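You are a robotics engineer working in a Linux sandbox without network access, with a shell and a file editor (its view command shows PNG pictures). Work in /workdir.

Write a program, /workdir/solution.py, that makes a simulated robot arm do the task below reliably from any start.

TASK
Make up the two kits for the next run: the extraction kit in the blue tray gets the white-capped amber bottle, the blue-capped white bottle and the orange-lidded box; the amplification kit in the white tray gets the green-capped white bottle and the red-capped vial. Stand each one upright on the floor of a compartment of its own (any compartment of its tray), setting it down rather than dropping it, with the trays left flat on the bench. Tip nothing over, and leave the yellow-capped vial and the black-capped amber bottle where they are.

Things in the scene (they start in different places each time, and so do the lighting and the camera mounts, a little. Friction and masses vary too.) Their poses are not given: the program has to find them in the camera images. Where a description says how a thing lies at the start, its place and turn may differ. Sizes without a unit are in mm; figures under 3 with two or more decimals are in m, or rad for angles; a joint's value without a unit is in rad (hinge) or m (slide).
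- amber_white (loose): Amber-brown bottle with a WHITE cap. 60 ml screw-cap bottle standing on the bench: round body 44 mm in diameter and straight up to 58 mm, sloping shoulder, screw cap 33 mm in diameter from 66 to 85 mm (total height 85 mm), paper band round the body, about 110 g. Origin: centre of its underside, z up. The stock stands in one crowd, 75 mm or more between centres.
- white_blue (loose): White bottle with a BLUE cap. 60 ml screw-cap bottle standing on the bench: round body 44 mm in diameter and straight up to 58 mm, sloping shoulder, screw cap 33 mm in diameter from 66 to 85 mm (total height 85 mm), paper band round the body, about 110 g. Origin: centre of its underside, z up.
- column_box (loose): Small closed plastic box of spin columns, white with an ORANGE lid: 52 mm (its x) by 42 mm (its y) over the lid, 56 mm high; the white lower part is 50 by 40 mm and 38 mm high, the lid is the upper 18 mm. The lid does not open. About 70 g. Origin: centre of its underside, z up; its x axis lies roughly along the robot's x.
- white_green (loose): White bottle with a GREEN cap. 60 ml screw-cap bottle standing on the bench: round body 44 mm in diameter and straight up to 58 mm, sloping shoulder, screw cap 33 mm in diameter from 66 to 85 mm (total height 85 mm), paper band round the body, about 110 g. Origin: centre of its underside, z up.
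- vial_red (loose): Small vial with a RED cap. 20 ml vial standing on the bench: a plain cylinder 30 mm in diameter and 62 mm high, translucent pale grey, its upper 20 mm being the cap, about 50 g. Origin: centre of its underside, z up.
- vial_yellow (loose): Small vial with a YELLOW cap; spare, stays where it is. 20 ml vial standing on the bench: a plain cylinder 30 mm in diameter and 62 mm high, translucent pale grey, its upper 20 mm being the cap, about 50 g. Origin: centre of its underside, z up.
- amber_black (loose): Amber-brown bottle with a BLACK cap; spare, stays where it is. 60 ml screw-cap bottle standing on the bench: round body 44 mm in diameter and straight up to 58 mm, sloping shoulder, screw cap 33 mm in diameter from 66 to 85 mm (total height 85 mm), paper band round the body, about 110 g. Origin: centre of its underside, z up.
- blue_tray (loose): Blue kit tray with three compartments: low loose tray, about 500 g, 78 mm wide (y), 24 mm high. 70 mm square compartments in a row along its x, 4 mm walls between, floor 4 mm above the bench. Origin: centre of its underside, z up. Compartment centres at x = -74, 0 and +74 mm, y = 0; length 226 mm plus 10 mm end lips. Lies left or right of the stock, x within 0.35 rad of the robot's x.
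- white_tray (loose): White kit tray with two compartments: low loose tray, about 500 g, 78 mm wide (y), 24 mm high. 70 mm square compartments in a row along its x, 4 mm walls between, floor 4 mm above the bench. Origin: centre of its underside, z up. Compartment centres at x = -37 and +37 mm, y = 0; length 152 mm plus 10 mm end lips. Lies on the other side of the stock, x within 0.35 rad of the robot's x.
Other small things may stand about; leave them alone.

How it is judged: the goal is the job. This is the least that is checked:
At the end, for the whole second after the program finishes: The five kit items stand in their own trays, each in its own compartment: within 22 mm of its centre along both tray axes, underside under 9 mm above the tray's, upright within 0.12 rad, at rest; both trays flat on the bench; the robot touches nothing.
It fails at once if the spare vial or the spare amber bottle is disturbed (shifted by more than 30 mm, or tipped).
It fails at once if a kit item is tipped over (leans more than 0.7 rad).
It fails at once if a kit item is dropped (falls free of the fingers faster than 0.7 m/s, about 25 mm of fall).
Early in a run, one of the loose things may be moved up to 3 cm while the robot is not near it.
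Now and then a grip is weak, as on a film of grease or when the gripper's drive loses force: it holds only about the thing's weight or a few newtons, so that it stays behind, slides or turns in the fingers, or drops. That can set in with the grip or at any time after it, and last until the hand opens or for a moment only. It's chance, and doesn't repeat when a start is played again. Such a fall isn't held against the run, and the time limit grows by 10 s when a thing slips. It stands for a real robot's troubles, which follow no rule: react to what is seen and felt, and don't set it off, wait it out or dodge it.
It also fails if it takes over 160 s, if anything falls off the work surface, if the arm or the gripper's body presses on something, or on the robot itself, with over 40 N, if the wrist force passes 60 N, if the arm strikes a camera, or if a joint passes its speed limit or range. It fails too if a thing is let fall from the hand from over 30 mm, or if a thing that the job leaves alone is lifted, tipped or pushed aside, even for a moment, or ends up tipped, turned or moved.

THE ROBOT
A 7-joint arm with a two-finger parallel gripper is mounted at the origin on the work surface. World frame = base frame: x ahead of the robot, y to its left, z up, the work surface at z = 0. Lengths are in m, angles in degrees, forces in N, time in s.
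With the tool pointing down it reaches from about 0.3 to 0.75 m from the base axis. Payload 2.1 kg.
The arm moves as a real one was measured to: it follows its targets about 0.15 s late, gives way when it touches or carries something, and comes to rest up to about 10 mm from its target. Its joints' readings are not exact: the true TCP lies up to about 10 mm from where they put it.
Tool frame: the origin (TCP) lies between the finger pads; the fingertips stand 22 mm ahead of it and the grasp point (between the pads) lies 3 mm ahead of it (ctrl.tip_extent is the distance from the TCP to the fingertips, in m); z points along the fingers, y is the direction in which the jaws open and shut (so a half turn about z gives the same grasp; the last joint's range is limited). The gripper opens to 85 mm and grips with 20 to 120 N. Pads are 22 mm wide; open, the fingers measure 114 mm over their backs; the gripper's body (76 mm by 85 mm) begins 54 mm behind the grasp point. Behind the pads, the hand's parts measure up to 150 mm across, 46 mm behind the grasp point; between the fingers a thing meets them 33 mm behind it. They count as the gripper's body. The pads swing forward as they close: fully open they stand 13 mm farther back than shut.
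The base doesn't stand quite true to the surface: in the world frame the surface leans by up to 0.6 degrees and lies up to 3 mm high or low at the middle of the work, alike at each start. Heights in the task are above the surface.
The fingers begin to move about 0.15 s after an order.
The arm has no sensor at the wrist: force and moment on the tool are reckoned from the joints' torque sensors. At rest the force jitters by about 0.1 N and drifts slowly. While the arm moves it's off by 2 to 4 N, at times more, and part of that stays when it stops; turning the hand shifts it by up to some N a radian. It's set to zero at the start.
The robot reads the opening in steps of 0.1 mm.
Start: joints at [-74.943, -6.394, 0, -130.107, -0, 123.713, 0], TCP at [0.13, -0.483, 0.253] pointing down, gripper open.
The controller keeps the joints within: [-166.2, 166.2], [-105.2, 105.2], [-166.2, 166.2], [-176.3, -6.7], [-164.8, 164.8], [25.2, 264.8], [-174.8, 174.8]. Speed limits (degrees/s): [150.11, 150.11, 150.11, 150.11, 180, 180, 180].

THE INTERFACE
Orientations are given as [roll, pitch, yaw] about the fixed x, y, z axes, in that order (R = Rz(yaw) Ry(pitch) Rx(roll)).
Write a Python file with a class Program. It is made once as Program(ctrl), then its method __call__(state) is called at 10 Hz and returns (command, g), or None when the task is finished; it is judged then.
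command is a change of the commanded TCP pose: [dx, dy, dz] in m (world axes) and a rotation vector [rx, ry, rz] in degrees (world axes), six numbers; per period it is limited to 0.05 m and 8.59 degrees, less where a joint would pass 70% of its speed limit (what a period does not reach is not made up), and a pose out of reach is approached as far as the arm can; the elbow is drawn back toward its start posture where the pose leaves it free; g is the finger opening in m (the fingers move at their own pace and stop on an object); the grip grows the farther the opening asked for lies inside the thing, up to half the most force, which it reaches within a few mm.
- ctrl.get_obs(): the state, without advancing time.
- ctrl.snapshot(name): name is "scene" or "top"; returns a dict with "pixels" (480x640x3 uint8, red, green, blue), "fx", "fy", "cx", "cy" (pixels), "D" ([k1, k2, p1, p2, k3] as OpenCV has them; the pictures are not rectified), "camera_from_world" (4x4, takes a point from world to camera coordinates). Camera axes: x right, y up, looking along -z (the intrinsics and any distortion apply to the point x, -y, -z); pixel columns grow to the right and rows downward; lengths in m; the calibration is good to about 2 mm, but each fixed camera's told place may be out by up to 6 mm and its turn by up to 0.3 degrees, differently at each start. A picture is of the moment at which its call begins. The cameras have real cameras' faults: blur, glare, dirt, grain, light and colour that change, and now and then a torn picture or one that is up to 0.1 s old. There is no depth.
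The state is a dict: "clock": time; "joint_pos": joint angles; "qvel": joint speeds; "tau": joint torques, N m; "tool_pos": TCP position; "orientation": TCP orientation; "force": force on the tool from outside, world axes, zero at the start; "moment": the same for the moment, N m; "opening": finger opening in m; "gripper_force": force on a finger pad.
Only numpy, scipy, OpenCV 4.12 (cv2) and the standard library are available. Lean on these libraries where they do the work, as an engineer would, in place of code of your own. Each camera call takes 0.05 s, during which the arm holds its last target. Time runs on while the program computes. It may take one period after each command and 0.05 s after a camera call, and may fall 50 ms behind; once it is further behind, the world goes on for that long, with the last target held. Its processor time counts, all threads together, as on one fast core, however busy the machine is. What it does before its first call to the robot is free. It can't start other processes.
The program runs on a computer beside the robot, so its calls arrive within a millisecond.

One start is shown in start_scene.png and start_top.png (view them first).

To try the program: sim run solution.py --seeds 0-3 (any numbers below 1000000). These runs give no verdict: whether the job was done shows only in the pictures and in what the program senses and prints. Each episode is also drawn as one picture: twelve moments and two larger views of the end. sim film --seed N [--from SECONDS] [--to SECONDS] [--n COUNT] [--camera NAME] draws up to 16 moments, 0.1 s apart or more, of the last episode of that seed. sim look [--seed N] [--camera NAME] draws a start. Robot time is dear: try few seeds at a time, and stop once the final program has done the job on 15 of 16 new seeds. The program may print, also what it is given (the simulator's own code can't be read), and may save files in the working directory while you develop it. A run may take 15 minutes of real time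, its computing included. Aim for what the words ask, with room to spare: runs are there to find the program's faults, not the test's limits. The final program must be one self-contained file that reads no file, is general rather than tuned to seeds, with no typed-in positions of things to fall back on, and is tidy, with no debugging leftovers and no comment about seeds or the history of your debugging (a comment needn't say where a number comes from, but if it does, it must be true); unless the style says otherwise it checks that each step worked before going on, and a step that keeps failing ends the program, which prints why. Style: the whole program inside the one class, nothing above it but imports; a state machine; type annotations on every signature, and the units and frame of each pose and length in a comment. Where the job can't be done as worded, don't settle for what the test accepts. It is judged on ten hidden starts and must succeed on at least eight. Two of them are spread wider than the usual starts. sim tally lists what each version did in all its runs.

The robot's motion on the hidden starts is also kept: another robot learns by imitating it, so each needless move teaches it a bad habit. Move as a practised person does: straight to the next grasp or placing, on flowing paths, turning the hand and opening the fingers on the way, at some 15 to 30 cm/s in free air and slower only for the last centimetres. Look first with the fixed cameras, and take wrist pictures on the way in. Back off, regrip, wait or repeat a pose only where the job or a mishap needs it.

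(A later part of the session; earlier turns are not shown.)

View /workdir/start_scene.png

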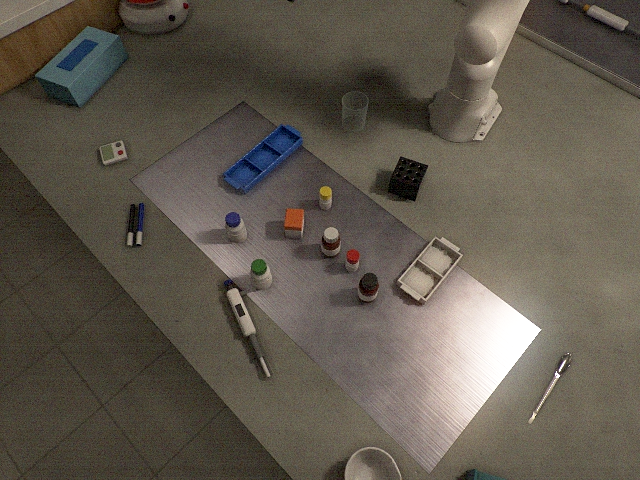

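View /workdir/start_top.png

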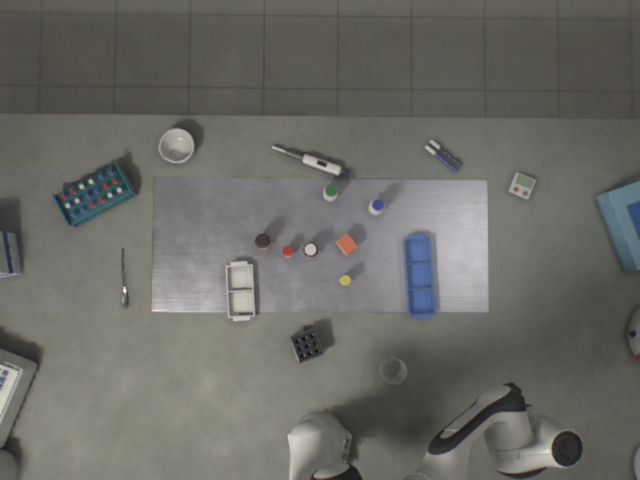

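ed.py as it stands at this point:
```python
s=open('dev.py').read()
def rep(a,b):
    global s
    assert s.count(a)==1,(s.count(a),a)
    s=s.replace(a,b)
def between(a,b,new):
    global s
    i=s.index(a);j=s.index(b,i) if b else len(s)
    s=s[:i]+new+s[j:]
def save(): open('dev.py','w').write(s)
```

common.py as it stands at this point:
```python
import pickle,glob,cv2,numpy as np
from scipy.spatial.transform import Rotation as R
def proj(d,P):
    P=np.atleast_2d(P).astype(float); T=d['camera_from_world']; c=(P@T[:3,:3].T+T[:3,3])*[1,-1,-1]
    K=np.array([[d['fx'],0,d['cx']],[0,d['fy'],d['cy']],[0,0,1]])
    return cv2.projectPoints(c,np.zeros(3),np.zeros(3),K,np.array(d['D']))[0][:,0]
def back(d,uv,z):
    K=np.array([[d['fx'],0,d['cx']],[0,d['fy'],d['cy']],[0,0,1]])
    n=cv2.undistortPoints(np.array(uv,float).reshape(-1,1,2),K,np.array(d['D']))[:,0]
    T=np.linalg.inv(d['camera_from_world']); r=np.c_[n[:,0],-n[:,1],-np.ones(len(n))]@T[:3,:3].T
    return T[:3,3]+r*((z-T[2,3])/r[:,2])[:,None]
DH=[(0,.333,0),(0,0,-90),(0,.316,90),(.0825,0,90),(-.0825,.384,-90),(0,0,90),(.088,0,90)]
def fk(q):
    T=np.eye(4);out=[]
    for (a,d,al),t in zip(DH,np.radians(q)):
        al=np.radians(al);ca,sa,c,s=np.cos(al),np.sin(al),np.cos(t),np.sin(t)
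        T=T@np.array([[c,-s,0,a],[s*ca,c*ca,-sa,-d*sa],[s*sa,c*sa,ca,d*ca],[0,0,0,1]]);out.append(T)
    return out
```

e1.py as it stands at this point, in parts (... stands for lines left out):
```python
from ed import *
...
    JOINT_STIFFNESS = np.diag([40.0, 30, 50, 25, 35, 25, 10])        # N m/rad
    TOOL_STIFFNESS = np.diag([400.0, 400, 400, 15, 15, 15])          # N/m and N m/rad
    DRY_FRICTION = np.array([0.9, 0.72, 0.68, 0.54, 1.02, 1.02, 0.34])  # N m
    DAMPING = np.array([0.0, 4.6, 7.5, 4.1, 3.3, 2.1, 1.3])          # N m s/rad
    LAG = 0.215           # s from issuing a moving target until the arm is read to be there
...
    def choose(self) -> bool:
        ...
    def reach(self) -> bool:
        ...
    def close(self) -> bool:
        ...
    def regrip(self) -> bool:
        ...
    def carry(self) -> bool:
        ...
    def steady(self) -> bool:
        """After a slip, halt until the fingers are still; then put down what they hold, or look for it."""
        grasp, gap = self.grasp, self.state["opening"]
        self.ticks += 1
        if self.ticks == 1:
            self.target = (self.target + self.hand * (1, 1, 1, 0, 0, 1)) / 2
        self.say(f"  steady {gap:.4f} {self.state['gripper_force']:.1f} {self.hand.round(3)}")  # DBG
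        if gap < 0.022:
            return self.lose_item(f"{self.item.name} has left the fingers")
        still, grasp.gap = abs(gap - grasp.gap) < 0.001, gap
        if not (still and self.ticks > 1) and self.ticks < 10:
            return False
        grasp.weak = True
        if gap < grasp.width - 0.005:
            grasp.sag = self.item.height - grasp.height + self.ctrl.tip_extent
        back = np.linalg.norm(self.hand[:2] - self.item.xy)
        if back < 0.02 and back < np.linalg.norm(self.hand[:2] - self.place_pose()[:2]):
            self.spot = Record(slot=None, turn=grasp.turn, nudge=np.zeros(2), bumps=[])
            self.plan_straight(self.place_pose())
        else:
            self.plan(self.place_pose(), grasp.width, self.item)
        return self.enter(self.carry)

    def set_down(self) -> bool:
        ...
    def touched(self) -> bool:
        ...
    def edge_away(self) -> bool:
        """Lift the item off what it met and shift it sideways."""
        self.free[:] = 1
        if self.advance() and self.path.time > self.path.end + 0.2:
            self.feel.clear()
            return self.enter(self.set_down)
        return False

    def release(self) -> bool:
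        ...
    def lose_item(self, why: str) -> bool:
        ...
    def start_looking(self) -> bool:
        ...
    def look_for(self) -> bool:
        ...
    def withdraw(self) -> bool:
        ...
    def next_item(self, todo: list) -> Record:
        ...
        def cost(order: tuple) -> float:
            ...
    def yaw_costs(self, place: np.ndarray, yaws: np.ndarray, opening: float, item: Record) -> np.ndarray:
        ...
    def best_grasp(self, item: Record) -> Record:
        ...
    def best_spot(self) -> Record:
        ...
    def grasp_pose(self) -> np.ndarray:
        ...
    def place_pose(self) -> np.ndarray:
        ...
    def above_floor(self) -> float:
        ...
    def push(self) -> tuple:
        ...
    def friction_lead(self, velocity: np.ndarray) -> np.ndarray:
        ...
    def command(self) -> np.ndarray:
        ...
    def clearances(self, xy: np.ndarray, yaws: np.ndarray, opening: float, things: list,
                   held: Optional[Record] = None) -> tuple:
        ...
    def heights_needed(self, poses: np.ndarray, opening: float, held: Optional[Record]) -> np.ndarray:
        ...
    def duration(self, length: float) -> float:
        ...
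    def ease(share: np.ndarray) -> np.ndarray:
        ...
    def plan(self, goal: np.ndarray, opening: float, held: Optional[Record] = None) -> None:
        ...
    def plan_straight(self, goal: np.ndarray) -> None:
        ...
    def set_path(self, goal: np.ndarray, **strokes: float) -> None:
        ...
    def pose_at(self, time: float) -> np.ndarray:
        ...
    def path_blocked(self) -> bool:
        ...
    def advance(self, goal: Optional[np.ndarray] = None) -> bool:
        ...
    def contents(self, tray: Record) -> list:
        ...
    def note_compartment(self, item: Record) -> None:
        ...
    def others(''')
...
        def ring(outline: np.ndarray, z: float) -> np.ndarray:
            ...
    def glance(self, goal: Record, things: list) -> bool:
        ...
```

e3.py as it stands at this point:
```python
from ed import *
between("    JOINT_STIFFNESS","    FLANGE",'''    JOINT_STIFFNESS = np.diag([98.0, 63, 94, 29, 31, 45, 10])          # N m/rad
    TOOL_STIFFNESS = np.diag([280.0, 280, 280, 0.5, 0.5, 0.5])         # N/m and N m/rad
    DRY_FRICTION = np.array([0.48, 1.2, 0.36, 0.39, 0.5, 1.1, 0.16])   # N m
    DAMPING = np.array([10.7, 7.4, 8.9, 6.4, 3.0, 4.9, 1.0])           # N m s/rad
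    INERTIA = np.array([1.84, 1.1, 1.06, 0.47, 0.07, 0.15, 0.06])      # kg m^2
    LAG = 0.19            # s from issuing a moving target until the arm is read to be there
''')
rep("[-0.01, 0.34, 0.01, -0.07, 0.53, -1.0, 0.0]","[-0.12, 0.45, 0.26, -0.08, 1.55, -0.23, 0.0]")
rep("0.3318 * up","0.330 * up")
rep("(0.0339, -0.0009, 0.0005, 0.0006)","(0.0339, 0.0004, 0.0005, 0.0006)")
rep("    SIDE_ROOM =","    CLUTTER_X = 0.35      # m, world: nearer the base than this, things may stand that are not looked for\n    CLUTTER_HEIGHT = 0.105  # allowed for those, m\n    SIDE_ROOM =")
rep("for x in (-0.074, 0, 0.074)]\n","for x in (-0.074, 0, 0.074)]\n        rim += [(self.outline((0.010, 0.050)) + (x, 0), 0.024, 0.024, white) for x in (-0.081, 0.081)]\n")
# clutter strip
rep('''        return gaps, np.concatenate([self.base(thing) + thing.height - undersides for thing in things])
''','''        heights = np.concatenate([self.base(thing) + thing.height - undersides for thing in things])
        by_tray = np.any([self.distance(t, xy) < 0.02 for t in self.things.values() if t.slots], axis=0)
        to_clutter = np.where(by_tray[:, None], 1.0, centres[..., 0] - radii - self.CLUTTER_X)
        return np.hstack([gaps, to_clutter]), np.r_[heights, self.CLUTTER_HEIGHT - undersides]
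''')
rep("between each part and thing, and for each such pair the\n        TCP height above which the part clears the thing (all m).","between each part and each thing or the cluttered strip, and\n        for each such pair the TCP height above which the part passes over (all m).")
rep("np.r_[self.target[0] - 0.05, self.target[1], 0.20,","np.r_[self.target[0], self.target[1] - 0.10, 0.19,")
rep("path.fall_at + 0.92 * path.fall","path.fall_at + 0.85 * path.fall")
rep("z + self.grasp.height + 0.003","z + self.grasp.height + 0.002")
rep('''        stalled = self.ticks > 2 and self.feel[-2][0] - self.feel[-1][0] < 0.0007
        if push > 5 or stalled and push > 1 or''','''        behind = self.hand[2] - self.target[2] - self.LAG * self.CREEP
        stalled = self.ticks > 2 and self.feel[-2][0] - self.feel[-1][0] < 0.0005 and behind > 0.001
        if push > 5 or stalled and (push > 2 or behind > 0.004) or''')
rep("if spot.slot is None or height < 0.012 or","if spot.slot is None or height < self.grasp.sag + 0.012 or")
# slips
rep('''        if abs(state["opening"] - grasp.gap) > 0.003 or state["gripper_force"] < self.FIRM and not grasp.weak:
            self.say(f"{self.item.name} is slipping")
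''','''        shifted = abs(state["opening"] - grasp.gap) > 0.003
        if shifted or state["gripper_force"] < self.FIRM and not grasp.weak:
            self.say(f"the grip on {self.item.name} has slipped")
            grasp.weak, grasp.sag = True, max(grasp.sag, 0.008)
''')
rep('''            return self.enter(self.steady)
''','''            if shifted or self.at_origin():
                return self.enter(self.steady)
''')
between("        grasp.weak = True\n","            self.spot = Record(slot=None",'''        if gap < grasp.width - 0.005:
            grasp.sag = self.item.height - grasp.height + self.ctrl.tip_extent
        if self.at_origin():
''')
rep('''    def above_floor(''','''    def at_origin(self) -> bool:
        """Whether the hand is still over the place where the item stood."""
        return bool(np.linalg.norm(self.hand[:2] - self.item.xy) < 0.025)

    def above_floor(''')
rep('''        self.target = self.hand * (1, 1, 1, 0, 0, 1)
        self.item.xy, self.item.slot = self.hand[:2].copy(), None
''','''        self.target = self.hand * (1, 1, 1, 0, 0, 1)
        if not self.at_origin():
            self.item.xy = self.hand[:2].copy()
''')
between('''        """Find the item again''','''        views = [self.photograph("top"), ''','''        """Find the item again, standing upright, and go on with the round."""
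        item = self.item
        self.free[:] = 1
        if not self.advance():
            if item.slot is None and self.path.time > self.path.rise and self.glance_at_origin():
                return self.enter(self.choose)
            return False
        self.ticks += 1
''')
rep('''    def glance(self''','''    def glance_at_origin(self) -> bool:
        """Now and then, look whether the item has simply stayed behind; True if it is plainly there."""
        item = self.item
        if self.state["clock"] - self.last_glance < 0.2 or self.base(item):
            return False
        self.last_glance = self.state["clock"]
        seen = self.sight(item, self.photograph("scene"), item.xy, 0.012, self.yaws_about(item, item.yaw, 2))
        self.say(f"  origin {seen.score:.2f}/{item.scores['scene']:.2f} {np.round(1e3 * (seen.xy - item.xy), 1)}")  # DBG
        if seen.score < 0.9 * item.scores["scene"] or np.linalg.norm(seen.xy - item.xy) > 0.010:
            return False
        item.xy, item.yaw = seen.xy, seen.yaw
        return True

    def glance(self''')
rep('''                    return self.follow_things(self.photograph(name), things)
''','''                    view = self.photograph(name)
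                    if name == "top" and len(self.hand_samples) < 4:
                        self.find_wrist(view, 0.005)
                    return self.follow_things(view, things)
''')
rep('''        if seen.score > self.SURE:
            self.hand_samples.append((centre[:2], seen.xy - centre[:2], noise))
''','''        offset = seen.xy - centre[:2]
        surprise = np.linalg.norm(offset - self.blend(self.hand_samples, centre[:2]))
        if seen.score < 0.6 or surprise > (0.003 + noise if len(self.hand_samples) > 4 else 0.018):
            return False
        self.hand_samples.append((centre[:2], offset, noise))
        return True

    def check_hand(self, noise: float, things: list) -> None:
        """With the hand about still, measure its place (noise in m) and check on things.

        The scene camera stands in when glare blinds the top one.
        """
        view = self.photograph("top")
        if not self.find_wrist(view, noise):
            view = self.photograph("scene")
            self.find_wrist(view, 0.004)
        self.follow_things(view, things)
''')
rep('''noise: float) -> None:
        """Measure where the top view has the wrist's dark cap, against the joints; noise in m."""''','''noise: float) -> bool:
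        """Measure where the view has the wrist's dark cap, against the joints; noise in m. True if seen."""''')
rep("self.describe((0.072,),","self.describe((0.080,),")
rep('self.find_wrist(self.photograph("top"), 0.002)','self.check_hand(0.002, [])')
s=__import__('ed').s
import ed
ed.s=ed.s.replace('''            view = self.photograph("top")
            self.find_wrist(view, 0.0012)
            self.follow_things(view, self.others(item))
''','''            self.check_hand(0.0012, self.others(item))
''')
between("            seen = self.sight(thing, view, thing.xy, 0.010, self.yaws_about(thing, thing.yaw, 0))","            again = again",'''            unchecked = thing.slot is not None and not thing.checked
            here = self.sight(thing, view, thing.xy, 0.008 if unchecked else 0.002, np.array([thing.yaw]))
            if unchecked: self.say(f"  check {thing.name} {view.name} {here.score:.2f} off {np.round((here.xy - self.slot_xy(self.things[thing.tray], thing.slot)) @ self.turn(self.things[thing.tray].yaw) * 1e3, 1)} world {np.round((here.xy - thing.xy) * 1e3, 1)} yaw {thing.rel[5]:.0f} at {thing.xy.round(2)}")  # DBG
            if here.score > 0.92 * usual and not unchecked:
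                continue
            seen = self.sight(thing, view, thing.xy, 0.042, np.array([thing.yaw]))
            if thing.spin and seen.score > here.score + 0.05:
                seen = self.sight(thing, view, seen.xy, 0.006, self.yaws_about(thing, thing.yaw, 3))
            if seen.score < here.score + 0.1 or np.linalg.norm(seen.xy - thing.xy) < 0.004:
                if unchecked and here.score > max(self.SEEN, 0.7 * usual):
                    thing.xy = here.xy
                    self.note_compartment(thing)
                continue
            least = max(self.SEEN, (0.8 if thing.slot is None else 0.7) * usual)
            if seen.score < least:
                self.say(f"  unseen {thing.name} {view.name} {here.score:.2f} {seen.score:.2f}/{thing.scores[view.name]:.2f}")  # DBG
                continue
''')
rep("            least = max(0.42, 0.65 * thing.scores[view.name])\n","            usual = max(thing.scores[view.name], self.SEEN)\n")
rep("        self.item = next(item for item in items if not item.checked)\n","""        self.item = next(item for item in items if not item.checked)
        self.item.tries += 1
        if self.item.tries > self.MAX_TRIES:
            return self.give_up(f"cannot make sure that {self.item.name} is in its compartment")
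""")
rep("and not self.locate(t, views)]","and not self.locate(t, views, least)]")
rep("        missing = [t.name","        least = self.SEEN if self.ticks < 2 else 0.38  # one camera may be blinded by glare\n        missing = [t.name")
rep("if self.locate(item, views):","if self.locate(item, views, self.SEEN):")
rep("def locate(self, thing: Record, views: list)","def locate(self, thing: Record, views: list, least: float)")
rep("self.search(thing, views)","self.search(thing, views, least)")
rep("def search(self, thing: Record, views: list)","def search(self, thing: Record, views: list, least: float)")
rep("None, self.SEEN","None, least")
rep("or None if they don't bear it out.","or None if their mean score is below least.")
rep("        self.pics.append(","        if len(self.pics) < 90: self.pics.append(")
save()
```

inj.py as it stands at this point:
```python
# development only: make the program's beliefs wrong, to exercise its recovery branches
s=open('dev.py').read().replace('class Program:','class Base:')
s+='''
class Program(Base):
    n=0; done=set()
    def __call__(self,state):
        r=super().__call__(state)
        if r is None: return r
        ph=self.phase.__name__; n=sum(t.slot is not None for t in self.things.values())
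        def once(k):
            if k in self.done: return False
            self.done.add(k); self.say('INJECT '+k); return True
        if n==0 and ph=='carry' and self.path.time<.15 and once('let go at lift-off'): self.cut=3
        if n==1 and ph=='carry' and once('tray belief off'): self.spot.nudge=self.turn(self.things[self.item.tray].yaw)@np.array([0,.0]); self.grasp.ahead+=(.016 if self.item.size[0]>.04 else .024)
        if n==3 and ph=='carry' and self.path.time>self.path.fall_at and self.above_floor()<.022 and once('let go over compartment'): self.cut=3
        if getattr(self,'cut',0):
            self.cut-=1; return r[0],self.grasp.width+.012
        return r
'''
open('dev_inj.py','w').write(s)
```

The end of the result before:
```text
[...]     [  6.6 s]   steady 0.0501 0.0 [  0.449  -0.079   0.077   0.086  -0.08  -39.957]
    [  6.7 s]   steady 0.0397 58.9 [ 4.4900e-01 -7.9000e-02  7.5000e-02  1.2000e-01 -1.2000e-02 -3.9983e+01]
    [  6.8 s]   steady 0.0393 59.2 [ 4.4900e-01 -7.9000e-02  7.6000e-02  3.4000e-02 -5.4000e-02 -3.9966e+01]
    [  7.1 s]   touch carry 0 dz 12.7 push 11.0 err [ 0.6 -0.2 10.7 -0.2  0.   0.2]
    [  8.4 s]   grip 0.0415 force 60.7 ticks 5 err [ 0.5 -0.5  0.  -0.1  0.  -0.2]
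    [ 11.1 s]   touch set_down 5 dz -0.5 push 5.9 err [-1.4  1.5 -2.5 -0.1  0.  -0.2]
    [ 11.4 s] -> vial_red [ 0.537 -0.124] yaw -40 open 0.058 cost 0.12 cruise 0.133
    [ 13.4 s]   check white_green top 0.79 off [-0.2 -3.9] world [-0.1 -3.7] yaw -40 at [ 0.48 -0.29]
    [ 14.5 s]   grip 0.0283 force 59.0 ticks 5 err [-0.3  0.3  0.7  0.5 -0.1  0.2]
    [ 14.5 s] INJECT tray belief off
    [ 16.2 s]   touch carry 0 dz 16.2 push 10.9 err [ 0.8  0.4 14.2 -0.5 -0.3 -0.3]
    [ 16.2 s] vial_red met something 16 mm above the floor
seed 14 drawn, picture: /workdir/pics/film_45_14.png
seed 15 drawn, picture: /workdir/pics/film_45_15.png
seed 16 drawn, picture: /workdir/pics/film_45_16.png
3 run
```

```bash
cd /workdir; cat > e5.py <<'E'
from ed import *
rep("            self.feel.clear()\n","            self.feel = self.feel[-1:]\n")
rep("self.grasp.sag + 0.012 or","self.grasp.sag + 0.008 or")
save()
E
python3 e5.py; wc -l dev.py; sed -i 's/self.cut=3$/self.cut=6 if n==0 else 3/' inj.py; sed -i 's/        r=super().__call__(state)/        import time;t0=time.process_time();c0=state["clock"];r=super().__call__(state);dt=time.process_time()-t0\n        if dt>.1: self.say("  slow %.2f"%dt)/' inj.py; python3 inj.py; sim run dev_inj.py --seeds 14-16 > o.txt 2>&1; grep -v -e '  wrist ' -e '  slot' -e 'rim err' -e 'close err' -e '  steady' o.txt | cut -c1-150
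```

```text
1019 dev.py
seed 14: ran (39.49 s, 1.14 s of it while the program computed)
  peaks (forces smoothed over 0.04 s; joint_speed as a share of its limit): {'wrist_N': 14.62, 'joint_speed': 0.37}
  printed:
    [  0.0 s] tag 4491
    [  0.0 s] -> column_box [ 0.534 -0.237] yaw -35 open 0.070 cost 0.57 cruise 0.149
    [  0.0 s]   slow 4.62
    [  2.3 s]   slow 0.15
    [  4.1 s]   unseen column_box top 0.20 0.32/0.93
    [  4.1 s]   slow 0.19
    [  5.1 s]   grip 0.0409 force 62.6 ticks 5 err [ 0.7 -1.9  2.1 -0.2 -0.2  0.1]
    [  5.1 s] INJECT let go at lift-off
    [  5.3 s] the grip on column_box has slipped
    [  5.3 s]   SLIP 0.0468 0.0 at [  0.535  -0.24    0.057  -0.167  -0.191 -35.377] t 0.2/1.5
    [  5.6 s] white_tray is 15 mm from where it was
    [  5.6 s]   scene 0.85 dyaw -0.0 hand dist 0.50
    [  5.6 s]   slow 0.25
    [  6.0 s] the grip on column_box has slipped
    [  6.0 s]   SLIP 0.0482 0.0 at [  0.538  -0.241   0.074  -0.213  -0.136 -35.544] t 0.3/1.1
    [  6.2 s] column_box has left the fingers
    [  7.1 s]   origin 0.92/0.92 [ 0.5 -2.2]
    [  7.1 s] -> column_box [ 0.535 -0.239] yaw -35 open 0.070 cost 0.22 cruise 0.149
    [  8.5 s]   unseen amber_white top -0.08 0.36/0.86
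    [  9.2 s]   unseen amber_white top -0.12 0.40/0.86
    [  9.5 s]   grip 0.0409 force 62.4 ticks 5 err [ 1.   0.3  2.2  0.3 -0.3  0. ]
    [ 10.3 s]   slow 0.18
    [ 11.8 s]   touch set_down 5 dz -0.8 push 6.7 err [-1.7  0.  -2.8 -0.   0.1 -0.4]
    [ 12.0 s] -> amber_white [ 0.535 -0.14 ] yaw -5 open 0.072 cost 0.01 cruise 0.129
    [ 13.0 s]   slow 0.25
    [ 14.2 s]   check column_box top 0.93 off [ 0.8 -1.8] world [ 2.  -1.5] yaw -6 at [ 0.5  -0.34]
    [ 15.2 s]   grip 0.0418 force 60.7 ticks 5 err [ 0.1 -0.1  1.2  0.4 -0.2  0.2]
    [ 15.2 s] INJECT tray belief off
    [ 17.1 s]   touch carry 0 dz 14.3 push 14.5 err [-3.5  1.7 12.3 -0.4 -0.3 -0.1]
    [ 17.1 s] amber_white met something 14 mm above the floor
    [ 18.7 s]   touch set_down 12 dz -1.6 push 11.4 err [-1.2  0.2 -3.6 -0.1  0.4 -0.3]
    [ 19.1 s] -> vial_red [ 0.658 -0.032] yaw -5 open 0.058 cost 0.00 cruise 0.133
    [ 21.2 s]   unseen white_blue top 0.01 0.17/0.90
    [ 21.2 s]   check amber_white top 0.57 off [-3.4 -3.8] world [-8.   1.2] yaw -5 at [ 0.66 -0.36]
    [ 21.2 s] amber_white is 15 mm from where it was
    [ 21.2 s]   top 0.83 dyaw 0.0 hand dist 0.32
    [ 21.2 s]   slow 0.49
    [ 21.9 s]   unseen white_blue top -0.11 0.14/0.90
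    [ 22.3 s]   grip 0.0283 force 59.0 ticks 5 err [-0.3  0.7  0.5  0.8 -0.2 -0.1]
    [ 25.0 s]   touch set_down 5 dz 0.5 push 8.4 err [-0.4 -0.7 -1.5  0.3  0.2  0.2]
    [ 25.3 s] -> white_green [0.507 0.133] yaw 15 open 0.072 cost 0.13 cruise 0.129
    [ 26.3 s]   check vial_red scene 0.94 off [ 0.  -1.5] world [ 1.5 -1.9] yaw -5 at [0.45 0.26]
    [ 27.9 s]   grip 0.0413 force 60.7 ticks 5 err [-0.1  0.7  1.4 -0.2 -0.  -0.3]
    [ 28.3 s]   unseen white_blue scene -0.16 0.12/0.91
    [ 29.6 s] INJECT let go over compartment
    [ 30.3 s]   touch set_down 6 dz -0.5 push 10.4 err [ 0.9  1.  -2.5  0.5 -0.   0.2]
    [ 30.7 s] -> white_blue [0.462 0.052] yaw 15 open 0.072 cost 0.02 cruise 0.133
    [ 32.5 s]   check white_green top 0.76 off [ 1.8 -0.3] world [ 0.7 -1.1] yaw 15 at [0.37 0.25]
    [ 32.5 s]   unseen amber_black top 0.45 0.56/0.83
    [ 33.1 s]   unseen amber_black top 0.38 0.54/0.83
    [ 33.5 s]   grip 0.0413 force 60.7 ticks 5 err [-0.3  0.4  1.4 -0.3  0.1 -0.4]
    [ 36.8 s]   touch set_down 4 dz -1.1 push 14.5 err [-0.2  2.8 -3.1  0.5 -0.1 -0.3]
    [ 38.1 s]   check white_blue scene 0.87 off [3.4 3.5] world [2.  1.8] yaw 10 at [ 0.58 -0.34]
    [ 38.1 s] both kits are made up
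    [ 38.1 s]   slow 9.05
seed 15: ran (46.19 s, 0.49 s of it while the program computed)
  peaks (forces smoothed over 0.04 s; joint_speed as a share of its limit): {'wrist_N': 15.93, 'joint_speed': 0.27}
  printed:
    [  0.0 s] tag 5113
    [  0.0 s] -> column_box [0.433 0.129] yaw 36 open 0.070 cost 0.72 cruise 0.149
    [  0.0 s]   slow 1.65
    [  1.6 s] white_blue is 26 mm from where it was
    [  1.6 s]   top 0.88 dyaw 0.0 hand dist 0.72
    [  5.2 s]   slow 0.15
    [  5.6 s]   grip 0.0409 force 62.2 ticks 5 err [ 0.4 -0.2  1.3  0.4 -0.1  0.2]
    [  5.6 s] INJECT let go at lift-off
    [  5.8 s] the grip on column_box has slipped
    [  5.8 s]   SLIP 0.0469 0.0 at [ 0.434  0.128  0.057  0.403 -0.183 36.349] t 0.2/3.2
    [  6.6 s]   touch set_down 3 dz 1.3 push 20.8 err [-0.5 -0.4 -0.7  0.3  0.1  0.1]
    [  7.4 s]   slow 0.18
    [  7.8 s]   grip 0.0409 force 62.4 ticks 5 err [ 0.4 -1.1  2.  -0.2 -0.1  0.1]
    [  9.5 s]   slow 0.19
    [  9.7 s]   slow 0.22
    [ 10.0 s]   slow 0.13
    [ 10.5 s]   slow 0.10
    [ 11.7 s]   touch set_down 4 dz 0.2 push 7.0 err [-0.5  2.7 -1.8  0.2 -0.1 -0.2]
    [ 11.7 s]   slow 0.17
    [ 11.9 s] -> amber_white [ 0.555 -0.065] yaw 10 open 0.072 cost 0.15 cruise 0.129
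    [ 13.5 s]   check column_box top 0.93 off [6.5 1.2] world [ 5.7 -1.1] yaw -10 at [ 0.42 -0.41]
    [ 15.6 s]   grip 0.0418 force 60.7 ticks 5 err [ 0.5 -0.6  1.   0.3 -0.   0.2]
    [ 15.6 s] INJECT tray belief off
    [ 15.8 s] the grip on amber_white has slipped
    [ 15.8 s]   SLIP 0.0429 23.8 at [ 0.556 -0.066  0.065  0.198 -0.075 10.195] t 0.2/2.8
    [ 16.6 s]   touch set_down 4 dz -1.9 push 5.0 err [-2.5 -0.8 -3.9 -0.3  0.2 -0.1]
    [ 17.7 s]   grip 0.0380 force 55.6 ticks 5 err [ 2.7 -1.4  2.6 -0.4 -0.5  0.1]
    [ 20.0 s]   touch carry 0 dz 15.6 push 10.0 err [-2.9  0.1 13.6 -0.6  0.2 -0.3]
    [ 20.0 s] amber_white met something 16 mm above the floor
    [ 21.8 s]   touch set_down 14 dz 0.6 push 5.3 err [ 0.1  1.7 -1.4  0.5 -0.1  0.3]
    [ 22.2 s] -> vial_red [ 0.649 -0.025] yaw -5 open 0.058 cost 0.03 cruise 0.133
    [ 23.7 s]   check amber_white top 0.60 off [-2.7  3.1] world [-8.   2.2] yaw 0 at [ 0.5  -0.42]
    [ 23.7 s] amber_white is 15 mm from where it was
    [ 23.7 s]   top 0.82 dyaw 0.0 hand dist 0.20
    [ 25.8 s]   grip 0.0282 force 59.0 ticks 5 err [ 0.4 -0.3  0.6  0.4 -0.   0.1]
    [ 28.8 s]   touch set_down 5 dz -0.5 push 5.2 err [ 0.6 -1.3 -2.5 -0.1  0.1  0.2]
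    [ 29.1 s] -> white_green [0.531 0.171] yaw -5 open 0.072 cost 0.00 cruise 0.129
    [ 30.9 s]   check vial_red top 0.90 off [ 2.1 -2.1] world [ 1.2 -1.5] yaw -5 at [0.56 0.39]
    [ 31.9 s]   grip 0.0411 force 60.7 ticks 5 err [-0.3  0.4  1.2 -0.5 -0.1 -0.2]
    [ 33.7 s] INJECT let go over compartment
    [ 34.4 s]   touch set_down 6 dz -0.2 push 6.6 err [ 0.7 -0.5 -2.2  0.3  0.1 -0.1]
    [ 34.4 s]   unseen vial_red top 0.25 0.37/0.91
    [ 34.8 s] -> white_blue [0.606 0.137] yaw -5 open 0.072 cost 0.00 cruise 0.133
    [ 36.7 s]   check white_green top 0.70 off [-0.2 -1.3] world [-1.4 -2. ] yaw -5 at [0.48 0.39]
    [ 37.7 s]   grip 0.0411 force 60.6 ticks 5 err [ 0.4  0.2  1.7 -0.7 -0.2 -0.3]
    [ 37.9 s] the grip on white_blue has slipped
    [ 37.9 s]   SLIP 0.0422 29.7 at [ 0.607  0.137  0.066 -0.569 -0.12  -5.266] t 0.2/3.5
    [ 38.4 s]   touch set_down 1 dz -1.5 push 2.5 err [-2.4  0.2 -3.5 -0.4  0.4 -0.4]
    [ 39.5 s]   grip 0.0410 force 60.6 ticks 5 err [ 0.8  0.9  2.  -0.1  0.3 -0.4]
    [ 43.5 s]   touch set_down 4 dz 2.5 push 13.7 err [ 0.6  0.5  0.5 -0.1  0.2 -0.5]
    [ 44.8 s]   check white_blue scene 0.87 off [2.8 0.1] world [0.3 0. ] yaw -6 at [ 0.35 -0.4 ]
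    [ 44.8 s] both kits are made up
    [ 44.8 s]   slow 0.17
seed 16: ran (40.35 s, 1.65 s of it while the program computed)
  peaks (forces smoothed over 0.04 s; joint_speed as a share of its limit): {'wrist_N': 13.03, 'joint_speed': 0.25}
  printed:
    [  0.0 s] tag 2075
    [  0.0 s] -> white_green [ 0.448 -0.078] yaw -40 open 0.072 cost 0.32 cruise 0.149
    [  0.0 s]   slow 5.00
    [  3.4 s]   slow 0.16
    [  4.4 s]   slow 0.25
    [  4.6 s] blue_tray is 30 mm from where it was
    [  4.6 s]   scene 0.58 dyaw 0.2 hand dist 0.40
    [  4.6 s]   slow 1.76
    [  5.7 s]   grip 0.0414 force 60.7 ticks 5 err [ 1.1  0.3  0.5  0.4 -0.   0.2]
    [  5.7 s] INJECT let go at lift-off
    [  5.9 s] the grip on white_green has slipped
    [  5.9 s]   SLIP 0.0473 0.0 at [  0.449  -0.079   0.065   0.35   -0.074 -39.986] t 0.2/2.0
    [  6.8 s]   touch set_down 3 dz 1.1 push 6.6 err [-0.1  0.3 -0.9  0.3  0.1 -0. ]
    [  7.7 s]   slow 0.21
    [  8.0 s]   grip 0.0413 force 60.6 ticks 5 err [ 0.7 -1.2  1.7 -0.2  0.1  0.1]
    [  9.7 s]   slow 0.12
    [ 10.7 s]   touch set_down 5 dz -0.1 push 7.5 err [-1.6  1.6 -2.1 -0.1  0.1 -0.3]
    [ 11.1 s] -> vial_red [ 0.537 -0.124] yaw -40 open 0.058 cost 0.12 cruise 0.133
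    [ 13.1 s]   check white_green top 0.79 off [-0.6 -3.9] world [-0.4 -3.7] yaw -40 at [ 0.48 -0.29]
    [ 14.1 s]   grip 0.0283 force 59.0 ticks 5 err [-0.1  0.4  0.8  0.5 -0.2  0.2]
    [ 14.1 s] INJECT tray belief off
    [ 15.8 s]   touch carry 0 dz 16.1 push 10.2 err [ 0.3  0.3 14.1 -0.5 -0.2 -0.2]
    [ 15.8 s] vial_red met something 16 mm above the floor
    [ 17.7 s]   touch set_down 15 dz -0.4 push 5.8 err [-0.7  0.  -2.4 -0.   0.2 -0.3]
    [ 18.0 s] -> column_box [0.541 0.002] yaw 9 open 0.070 cost 0.41 cruise 0.133
    [ 19.9 s]   check vial_red top 0.07 off [-1.8  6.7] world [-8.   6.4] yaw -20 at [ 0.55 -0.29]
    [ 19.9 s] vial_red is 24 mm from where it was
    [ 19.9 s]   top 0.90 dyaw 0.0 hand dist 0.29
    [ 19.9 s]   slow 0.15
    [ 21.1 s]   grip 0.0409 force 62.4 ticks 5 err [ 0.3 -0.3  1.   0.4 -0.1  0.2]
    [ 22.1 s]   unseen amber_white top -0.20 0.40/0.89
    [ 23.9 s]   touch set_down 5 dz -0.6 push 8.4 err [ 1.3  0.1 -2.6  0.   0.   0.3]
    [ 24.2 s] -> amber_white [0.562 0.111] yaw 20 open 0.072 cost 0.03 cruise 0.129
    [ 26.1 s]   check column_box top 0.93 off [ 3.6 -3.5] world [ 3.1 -2.4] yaw 19 at [0.43 0.31]
    [ 27.1 s]   grip 0.0417 force 60.7 ticks 5 err [-0.2 -0.2  1.6 -0.5  0.  -0.2]
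    [ 28.9 s] INJECT let go over compartment
    [ 29.1 s] the grip on amber_white has slipped
    [ 29.1 s]   SLIP 0.0475 0.0 at [ 0.494  0.335  0.072  0.402  0.458 20.048] t 2.0/2.0
    [ 29.4 s] the grip on amber_white has slipped
    [ 29.4 s]   SLIP 0.0501 0.0 at [ 0.497  0.337  0.072  0.608  0.168 20.002] t 0.1/1.2
    [ 31.3 s]   touch set_down 6 dz 5.5 push 4.1 err [ 0.4 -0.9 -4.5 -0.2 -0.   0.2]
    [ 31.3 s]   slow 0.11
    [ 31.7 s] -> white_blue [0.651 0.06 ] yaw 20 open 0.072 cost 0.03 cruise 0.133
    [ 33.7 s]   check amber_white top 0.67 off [-1.9 -5.1] world [-0.7 -4.7] yaw 20 at [0.5  0.34]
    [ 33.7 s]   slow 0.15
    [ 34.4 s]   slow 0.15
    [ 34.7 s]   grip 0.0410 force 60.6 ticks 5 err [ 0.3  0.4  2.  -0.5 -0.  -0.2]
    [ 37.5 s]   touch set_down 5 dz -0.5 push 4.3 err [-0.6 -0.2 -2.5  0.5  0.4 -0. ]
    [ 38.9 s]   check white_blue scene 0.68 off [ 0.2 -1.4] world [ 0.4 -1.9] yaw 20 at [0.57 0.36]
    [ 38.9 s] both kits are made up
    [ 38.9 s]   slow 0.28
seed 14 drawn, picture: /workdir/pics/film_48_14.png
seed 15 drawn, picture: /workdir/pics/film_48_15.png
seed 16 drawn, picture: /workdir/pics/film_48_16.png
3 run
```

```bash
cd /workdir; cat > e6.py <<'E'
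from ed import *
rep('''            self.plan_straight(self.place_pose())
        else:
''','''            self.plan_straight(self.place_pose())
        elif np.linalg.norm(self.hand[:2] - self.place_pose()[:2]) < 0.008:
            grasp.sag = min(grasp.sag, max(self.above_floor(), 0.0))
            self.plan_straight(self.place_pose())
        else:
''')
save()
E
python3 e6.py; cat > mv.py <<'E'
from common import *
import collections,time
cv2.setNumThreads(1)
ns={};exec(open('dev.py').read(),ns)
class C:
    tip_extent=.022
    def get_obs(s): return s.d['st']
    def snapshot(s,n): return s.d
res=collections.defaultdict(list);rng=np.random.default_rng(0)
for f in sorted(glob.glob('old/r_*')):
    log,pics,_=pickle.load(open(f,'rb'));c=C();p=ns['Program'](c);p.say=lambda t:0
    def view(d): c.d=d;return p.photograph(d['name'])
    vs=[view(d) for d in pics[:2]]
    for t in p.things.values(): p.locate(t,vs,.5)
    for d in pics[:2]:
      v=view(d)
      for t in p.things.values():
        xy=t.xy
        for m in(.007,.010,.015,.03):
          for ax in(0,1):
            t.xy=xy+p.turn(t.yaw)[:,ax]*m*rng.choice([-1,1]);y=t.yaw;p.follow_things(v,[t]);res[t.name,d['name'],m,ax].append(np.linalg.norm(t.xy-xy)*1e3);t.xy=xy;t.yaw=y
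for n in p.things:
  for c in('top','scene'): print(n.ljust(12),c.ljust(6),[[round(max(res[n,c,m,ax])) for ax in(0,1)] for m in(.007,.01,.015,.03)])
E
python3 mv.py
python3 - <<'E'
s=open('inj.py').read()
i=s.index("        if n==0 and ph");j=s.index("        if getattr")
s=s[:i]+"        if ph=='carry' and self.path.cruise<.125 and self.path.time>self.path.cross_at+.5*self.path.cross and once('let go in mid-carry'): self.cut=2\n"+s[j:].replace("self.grasp.width+.012","self.grasp.width+.004")
s=s.replace("if dt>.1","if dt>100")
open('inj2.py','w').write(s)
E
python3 inj2.py; sim run dev_inj.py --seeds 17-19 > o.txt 2>&1; grep -v -e '  wrist ' -e '  slot' -e 'rim err' -e 'close err' -e '  check' -e '  grip' -e '  touch' o.txt | cut -c1-150
```

```text
blue_tray    top    [[7, 0], [10, 0], [0, 0], [0, 0]]
blue_tray    scene  [[7, 0], [10, 0], [1, 1], [0, 1]]
column_box   top    [[7, 0], [0, 0], [0, 0], [0, 0]]
column_box   scene  [[7, 1], [1, 1], [1, 1], [1, 1]]
white_green  top    [[0, 0], [0, 0], [0, 0], [0, 0]]
white_green  scene  [[0, 1], [0, 0], [0, 0], [1, 1]]
white_blue   top    [[0, 0], [0, 0], [0, 0], [0, 0]]
white_blue   scene  [[0, 0], [0, 0], [0, 0], [0, 0]]
vial_red     top    [[0, 0], [0, 0], [0, 0], [0, 0]]
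vial_red     scene  [[0, 1], [0, 0], [0, 1], [1, 1]]
vial_yellow  top    [[0, 0], [0, 0], [0, 0], [0, 0]]
vial_yellow  scene  [[0, 1], [0, 0], [1, 1], [0, 0]]
amber_white  top    [[1, 1], [1, 1], [1, 1], [1, 1]]
amber_white  scene  [[7, 7], [2, 2], [2, 2], [3, 3]]
amber_black  top    [[1, 7], [1, 1], [0, 1], [1, 1]]
amber_black  scene  [[7, 2], [10, 2], [2, 2], [3, 3]]
white_tray   top    [[7, 7], [10, 10], [15, 15], [30, 30]]
white_tray   scene  [[2, 2], [2, 2], [2, 2], [2, 2]]
seed 17: ran (24.19 s, 0.94 s of it while the program computed)
  peaks (forces smoothed over 0.04 s; joint_speed as a share of its limit): {'wrist_N': 3.77, 'joint_speed': 0.25}
  printed:
    [  0.0 s] tag 9699
    [  0.0 s] -> vial_red [ 0.461 -0.206] yaw -45 open 0.058 cost 0.32 cruise 0.149
    [  3.6 s]   unseen white_green top -0.07 0.15/0.82
    [  3.6 s]   unseen vial_red top -0.04 0.16/0.94
    [  5.6 s] INJECT let go in mid-carry
    [  5.7 s] white_green is 22 mm from where it was
    [  5.7 s]   scene 0.85 dyaw 0.0 hand dist 0.16
    [  5.9 s] the grip on vial_red has slipped
    [  5.9 s]   SLIP 0.0340 0.0 at [  0.465  -0.329   0.1    -0.293   0.28  -40.735] t 1.0/1.8
    [  5.9 s]   steady 0.0340 0.0 [  0.465  -0.329   0.1    -0.293   0.28  -40.735]
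    [  6.0 s]   steady 0.0340 0.0 [  0.466  -0.338   0.099  -0.29    0.294 -40.349]
    [  6.1 s] the grip on vial_red has slipped
    [  6.1 s]   SLIP 0.0281 0.0 at [  0.465  -0.341   0.099  -0.296   0.249 -40.564] t 0.1/1.0
    [  6.1 s]   steady 0.0281 0.0 [  0.465  -0.341   0.099  -0.296   0.249 -40.564]
    [  6.2 s]   steady 0.0132 0.0 [  0.466  -0.341   0.1    -0.106   0.141 -40.74 ]
    [  6.2 s] vial_red has left the fingers
    [  7.6 s]   found vial_red [ 0.503 -0.251] {'top': 0.8249964714050293, 'scene': 0.4588091969490051}
    [  7.6 s] -> vial_red [ 0.503 -0.251] yaw -40 open 0.058 cost 0.12 cruise 0.149
    [  9.3 s] vial_red is 25 mm from where it was
    [  9.3 s]   scene 0.90 dyaw 0.0 hand dist 0.05
    [ 10.0 s]   unseen white_green top -0.03 0.09/0.82
    [ 10.0 s]   unseen vial_red top 0.03 0.17/0.82
    [ 10.7 s]   unseen white_green top -0.06 0.12/0.82
    [ 11.3 s] the fingers closed to 0 mm, not on vial_red
    [ 12.3 s]   origin 0.91/0.46 [-0.1  0.3]
    [ 12.3 s] -> vial_red [ 0.521 -0.234] yaw -35 open 0.058 cost 0.12 cruise 0.149
    [ 12.6 s] vial_red is 26 mm from where it was
    [ 12.6 s]   top 0.82 dyaw 0.0 hand dist 0.14
    [ 13.1 s] vial_red is 26 mm from where it was
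    [ 13.1 s]   scene 0.90 dyaw 0.0 hand dist 0.07
    [ 13.8 s]   unseen white_green top -0.03 0.12/0.82
    [ 13.8 s]   unseen vial_red top -0.05 0.20/0.82
    [ 14.5 s]   unseen white_green top -0.03 0.13/0.82
    [ 15.1 s] the fingers closed to 0 mm, not on vial_red
    [ 16.1 s]   origin 0.91/0.46 [0.  0.3]
    [ 16.1 s] -> vial_red [ 0.521 -0.234] yaw -35 open 0.058 cost 0.09 cruise 0.149
    [ 17.2 s]   unseen white_green top -0.06 0.09/0.82
    [ 17.2 s]   unseen vial_red top -0.05 0.16/0.82
    [ 17.8 s]   unseen white_green top -0.02 0.10/0.82
    [ 18.5 s] the fingers closed to 0 mm, not on vial_red
    [ 19.5 s]   origin 0.91/0.46 [0.1 0. ]
    [ 19.5 s] -> vial_red [ 0.521 -0.234] yaw -35 open 0.058 cost 0.09 cruise 0.149
    [ 20.5 s]   unseen white_green top -0.06 0.10/0.82
    [ 20.5 s]   unseen vial_red top -0.08 0.16/0.82
    [ 21.2 s]   unseen white_green top -0.04 0.09/0.82
    [ 21.8 s] the fingers closed to 0 mm, not on vial_red
    [ 22.8 s]   origin 0.91/0.46 [0.  0.1]
    [ 22.8 s] -> vial_red [ 0.521 -0.234] yaw -35 open 0.058 cost 0.09 cruise 0.149
    [ 22.8 s] stopped: vial_red is not seen in its compartment after 5 tries
seed 18: ran (42.82 s, 1.27 s of it while the program computed)
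  peaks (forces smoothed over 0.04 s; joint_speed as a share of its limit): {'wrist_N': 7.7, 'joint_speed': 0.42}
  printed:
    [  0.0 s] tag 6217
    [  0.0 s] -> white_blue [0.627 0.026] yaw -40 open 0.072 cost 0.32 cruise 0.149
    [  3.2 s] vial_red is 16 mm from where it was
    [  3.2 s]   top 0.92 dyaw 0.0 hand dist 0.41
    [  5.6 s]   unseen vial_red top 0.05 0.31/0.93
    [  6.9 s]   unseen vial_red top 0.03 0.24/0.93
    [  7.6 s]   unseen vial_red top 0.03 0.18/0.93
    [  9.5 s]   unseen white_green top -0.01 0.11/0.82
    [  9.9 s] -> white_green [ 0.548 -0.172] yaw -30 open 0.072 cost 0.12 cruise 0.133
    [ 14.8 s]   unseen column_box top 0.05 0.17/0.80
    [ 16.7 s] -> amber_white [0.577 0.179] yaw -30 open 0.072 cost 0.07 cruise 0.133
    [ 20.9 s] INJECT let go in mid-carry
    [ 21.2 s] the grip on amber_white has slipped
    [ 21.2 s]   SLIP 0.0480 0.0 at [  0.56   -0.099   0.119   0.186  -0.273 -26.997] t 1.7/3.0
    [ 21.2 s]   steady 0.0480 0.0 [  0.56   -0.099   0.119   0.186  -0.273 -26.997]
    [ 21.3 s]   steady 0.0480 0.0 [  0.561  -0.117   0.12    0.089  -0.51  -26.609]
    [ 21.4 s] the grip on amber_white has slipped
    [ 21.4 s]   SLIP 0.0421 0.0 at [  0.561  -0.122   0.12    0.053  -0.523 -26.765] t 0.1/1.5
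    [ 21.4 s]   steady 0.0421 0.0 [  0.561  -0.122   0.12    0.053  -0.523 -26.765]
    [ 21.5 s]   steady 0.0272 0.0 [  0.563  -0.116   0.119   0.18   -0.478 -26.194]
    [ 21.6 s]   steady 0.0122 0.0 [  0.563  -0.115   0.119   0.202  -0.463 -26.152]
    [ 21.6 s] amber_white has left the fingers
    [ 22.4 s]   origin 0.85/0.79 [-7.2  4.7]
    [ 22.4 s] -> amber_white [ 0.556 -0.11 ] yaw -25 open 0.072 cost 0.05 cruise 0.129
    [ 27.3 s] -> vial_red [ 0.664 -0.059] yaw -25 open 0.058 cost 0.05 cruise 0.133
    [ 33.7 s] -> column_box [0.496 0.238] yaw 29 open 0.070 cost 0.43 cruise 0.133
    [ 41.5 s] both kits are made up
seed 19: ran (36.82 s, 1.07 s of it while the program computed)
  peaks (forces smoothed over 0.04 s; joint_speed as a share of its limit): {'wrist_N': 8.08, 'joint_speed': 0.53}
  printed:
    [  0.0 s] tag 7034
    [  0.0 s] -> amber_white [ 0.605 -0.183] yaw 0 open 0.072 cost 0.42 cruise 0.149
    [  2.2 s] column_box is 29 mm from where it was
    [  2.2 s]   top 0.92 dyaw -0.0 hand dist 0.44
    [  4.5 s]   unseen column_box top 0.09 0.20/0.93
    [  4.5 s]   unseen amber_white top 0.25 0.39/0.85
    [  5.2 s]   unseen column_box top 0.08 0.24/0.93
    [  6.6 s] INJECT let go in mid-carry
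    [  6.8 s] the grip on amber_white has slipped
    [  6.8 s]   SLIP 0.0480 0.0 at [ 0.544 -0.275  0.116 -0.008 -0.071  0.006] t 1.1/1.8
    [  6.8 s]   steady 0.0480 0.0 [ 0.544 -0.275  0.116 -0.008 -0.071  0.006]
    [  6.9 s]   steady 0.0480 0.0 [ 0.537 -0.286  0.117 -0.06  -0.087  0.01 ]
    [  7.0 s] the grip on amber_white has slipped
    [  7.0 s]   SLIP 0.0421 0.1 at [ 0.535 -0.289  0.117 -0.124 -0.04  -0.114] t 0.1/1.0
    [  7.0 s]   steady 0.0421 0.1 [ 0.535 -0.289  0.117 -0.124 -0.04  -0.114]
    [  7.1 s]   steady 0.0313 59.5 [ 0.537 -0.287  0.118 -0.157 -0.092  0.217]
    [  7.2 s]   steady 0.0313 59.4 [ 0.537 -0.286  0.118 -0.169 -0.107  0.229]
    [  9.9 s] -> white_blue [ 0.672 -0.131] yaw 0 open 0.072 cost 0.00 cruise 0.133
    [ 11.2 s]   unseen column_box top 0.32 0.43/0.93
    [ 11.9 s] amber_white is 13 mm from where it was
    [ 11.9 s]   top 0.87 dyaw 0.0 hand dist 0.24
    [ 16.1 s] -> vial_red [0.648 0.103] yaw 0 open 0.058 cost 0.00 cruise 0.133
    [ 20.9 s]   unseen amber_black scene 0.08 0.47/0.74
    [ 22.7 s] -> white_green [0.568 0.192] yaw 0 open 0.072 cost 0.00 cruise 0.129
    [ 28.2 s] -> column_box [ 0.476 -0.097] yaw 70 open 0.080 cost 0.95 cruise 0.149
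    [ 35.5 s] both kits are made up
seed 17 drawn, picture: /workdir/pics/film_51_17.png
seed 18 drawn, picture: /workdir/pics/film_51_18.png
seed 19 drawn, picture: /workdir/pics/film_51_19.png
3 run
```

View /workdir/pics/film_51_17.png

View /workdir/pics/film_51_19.png

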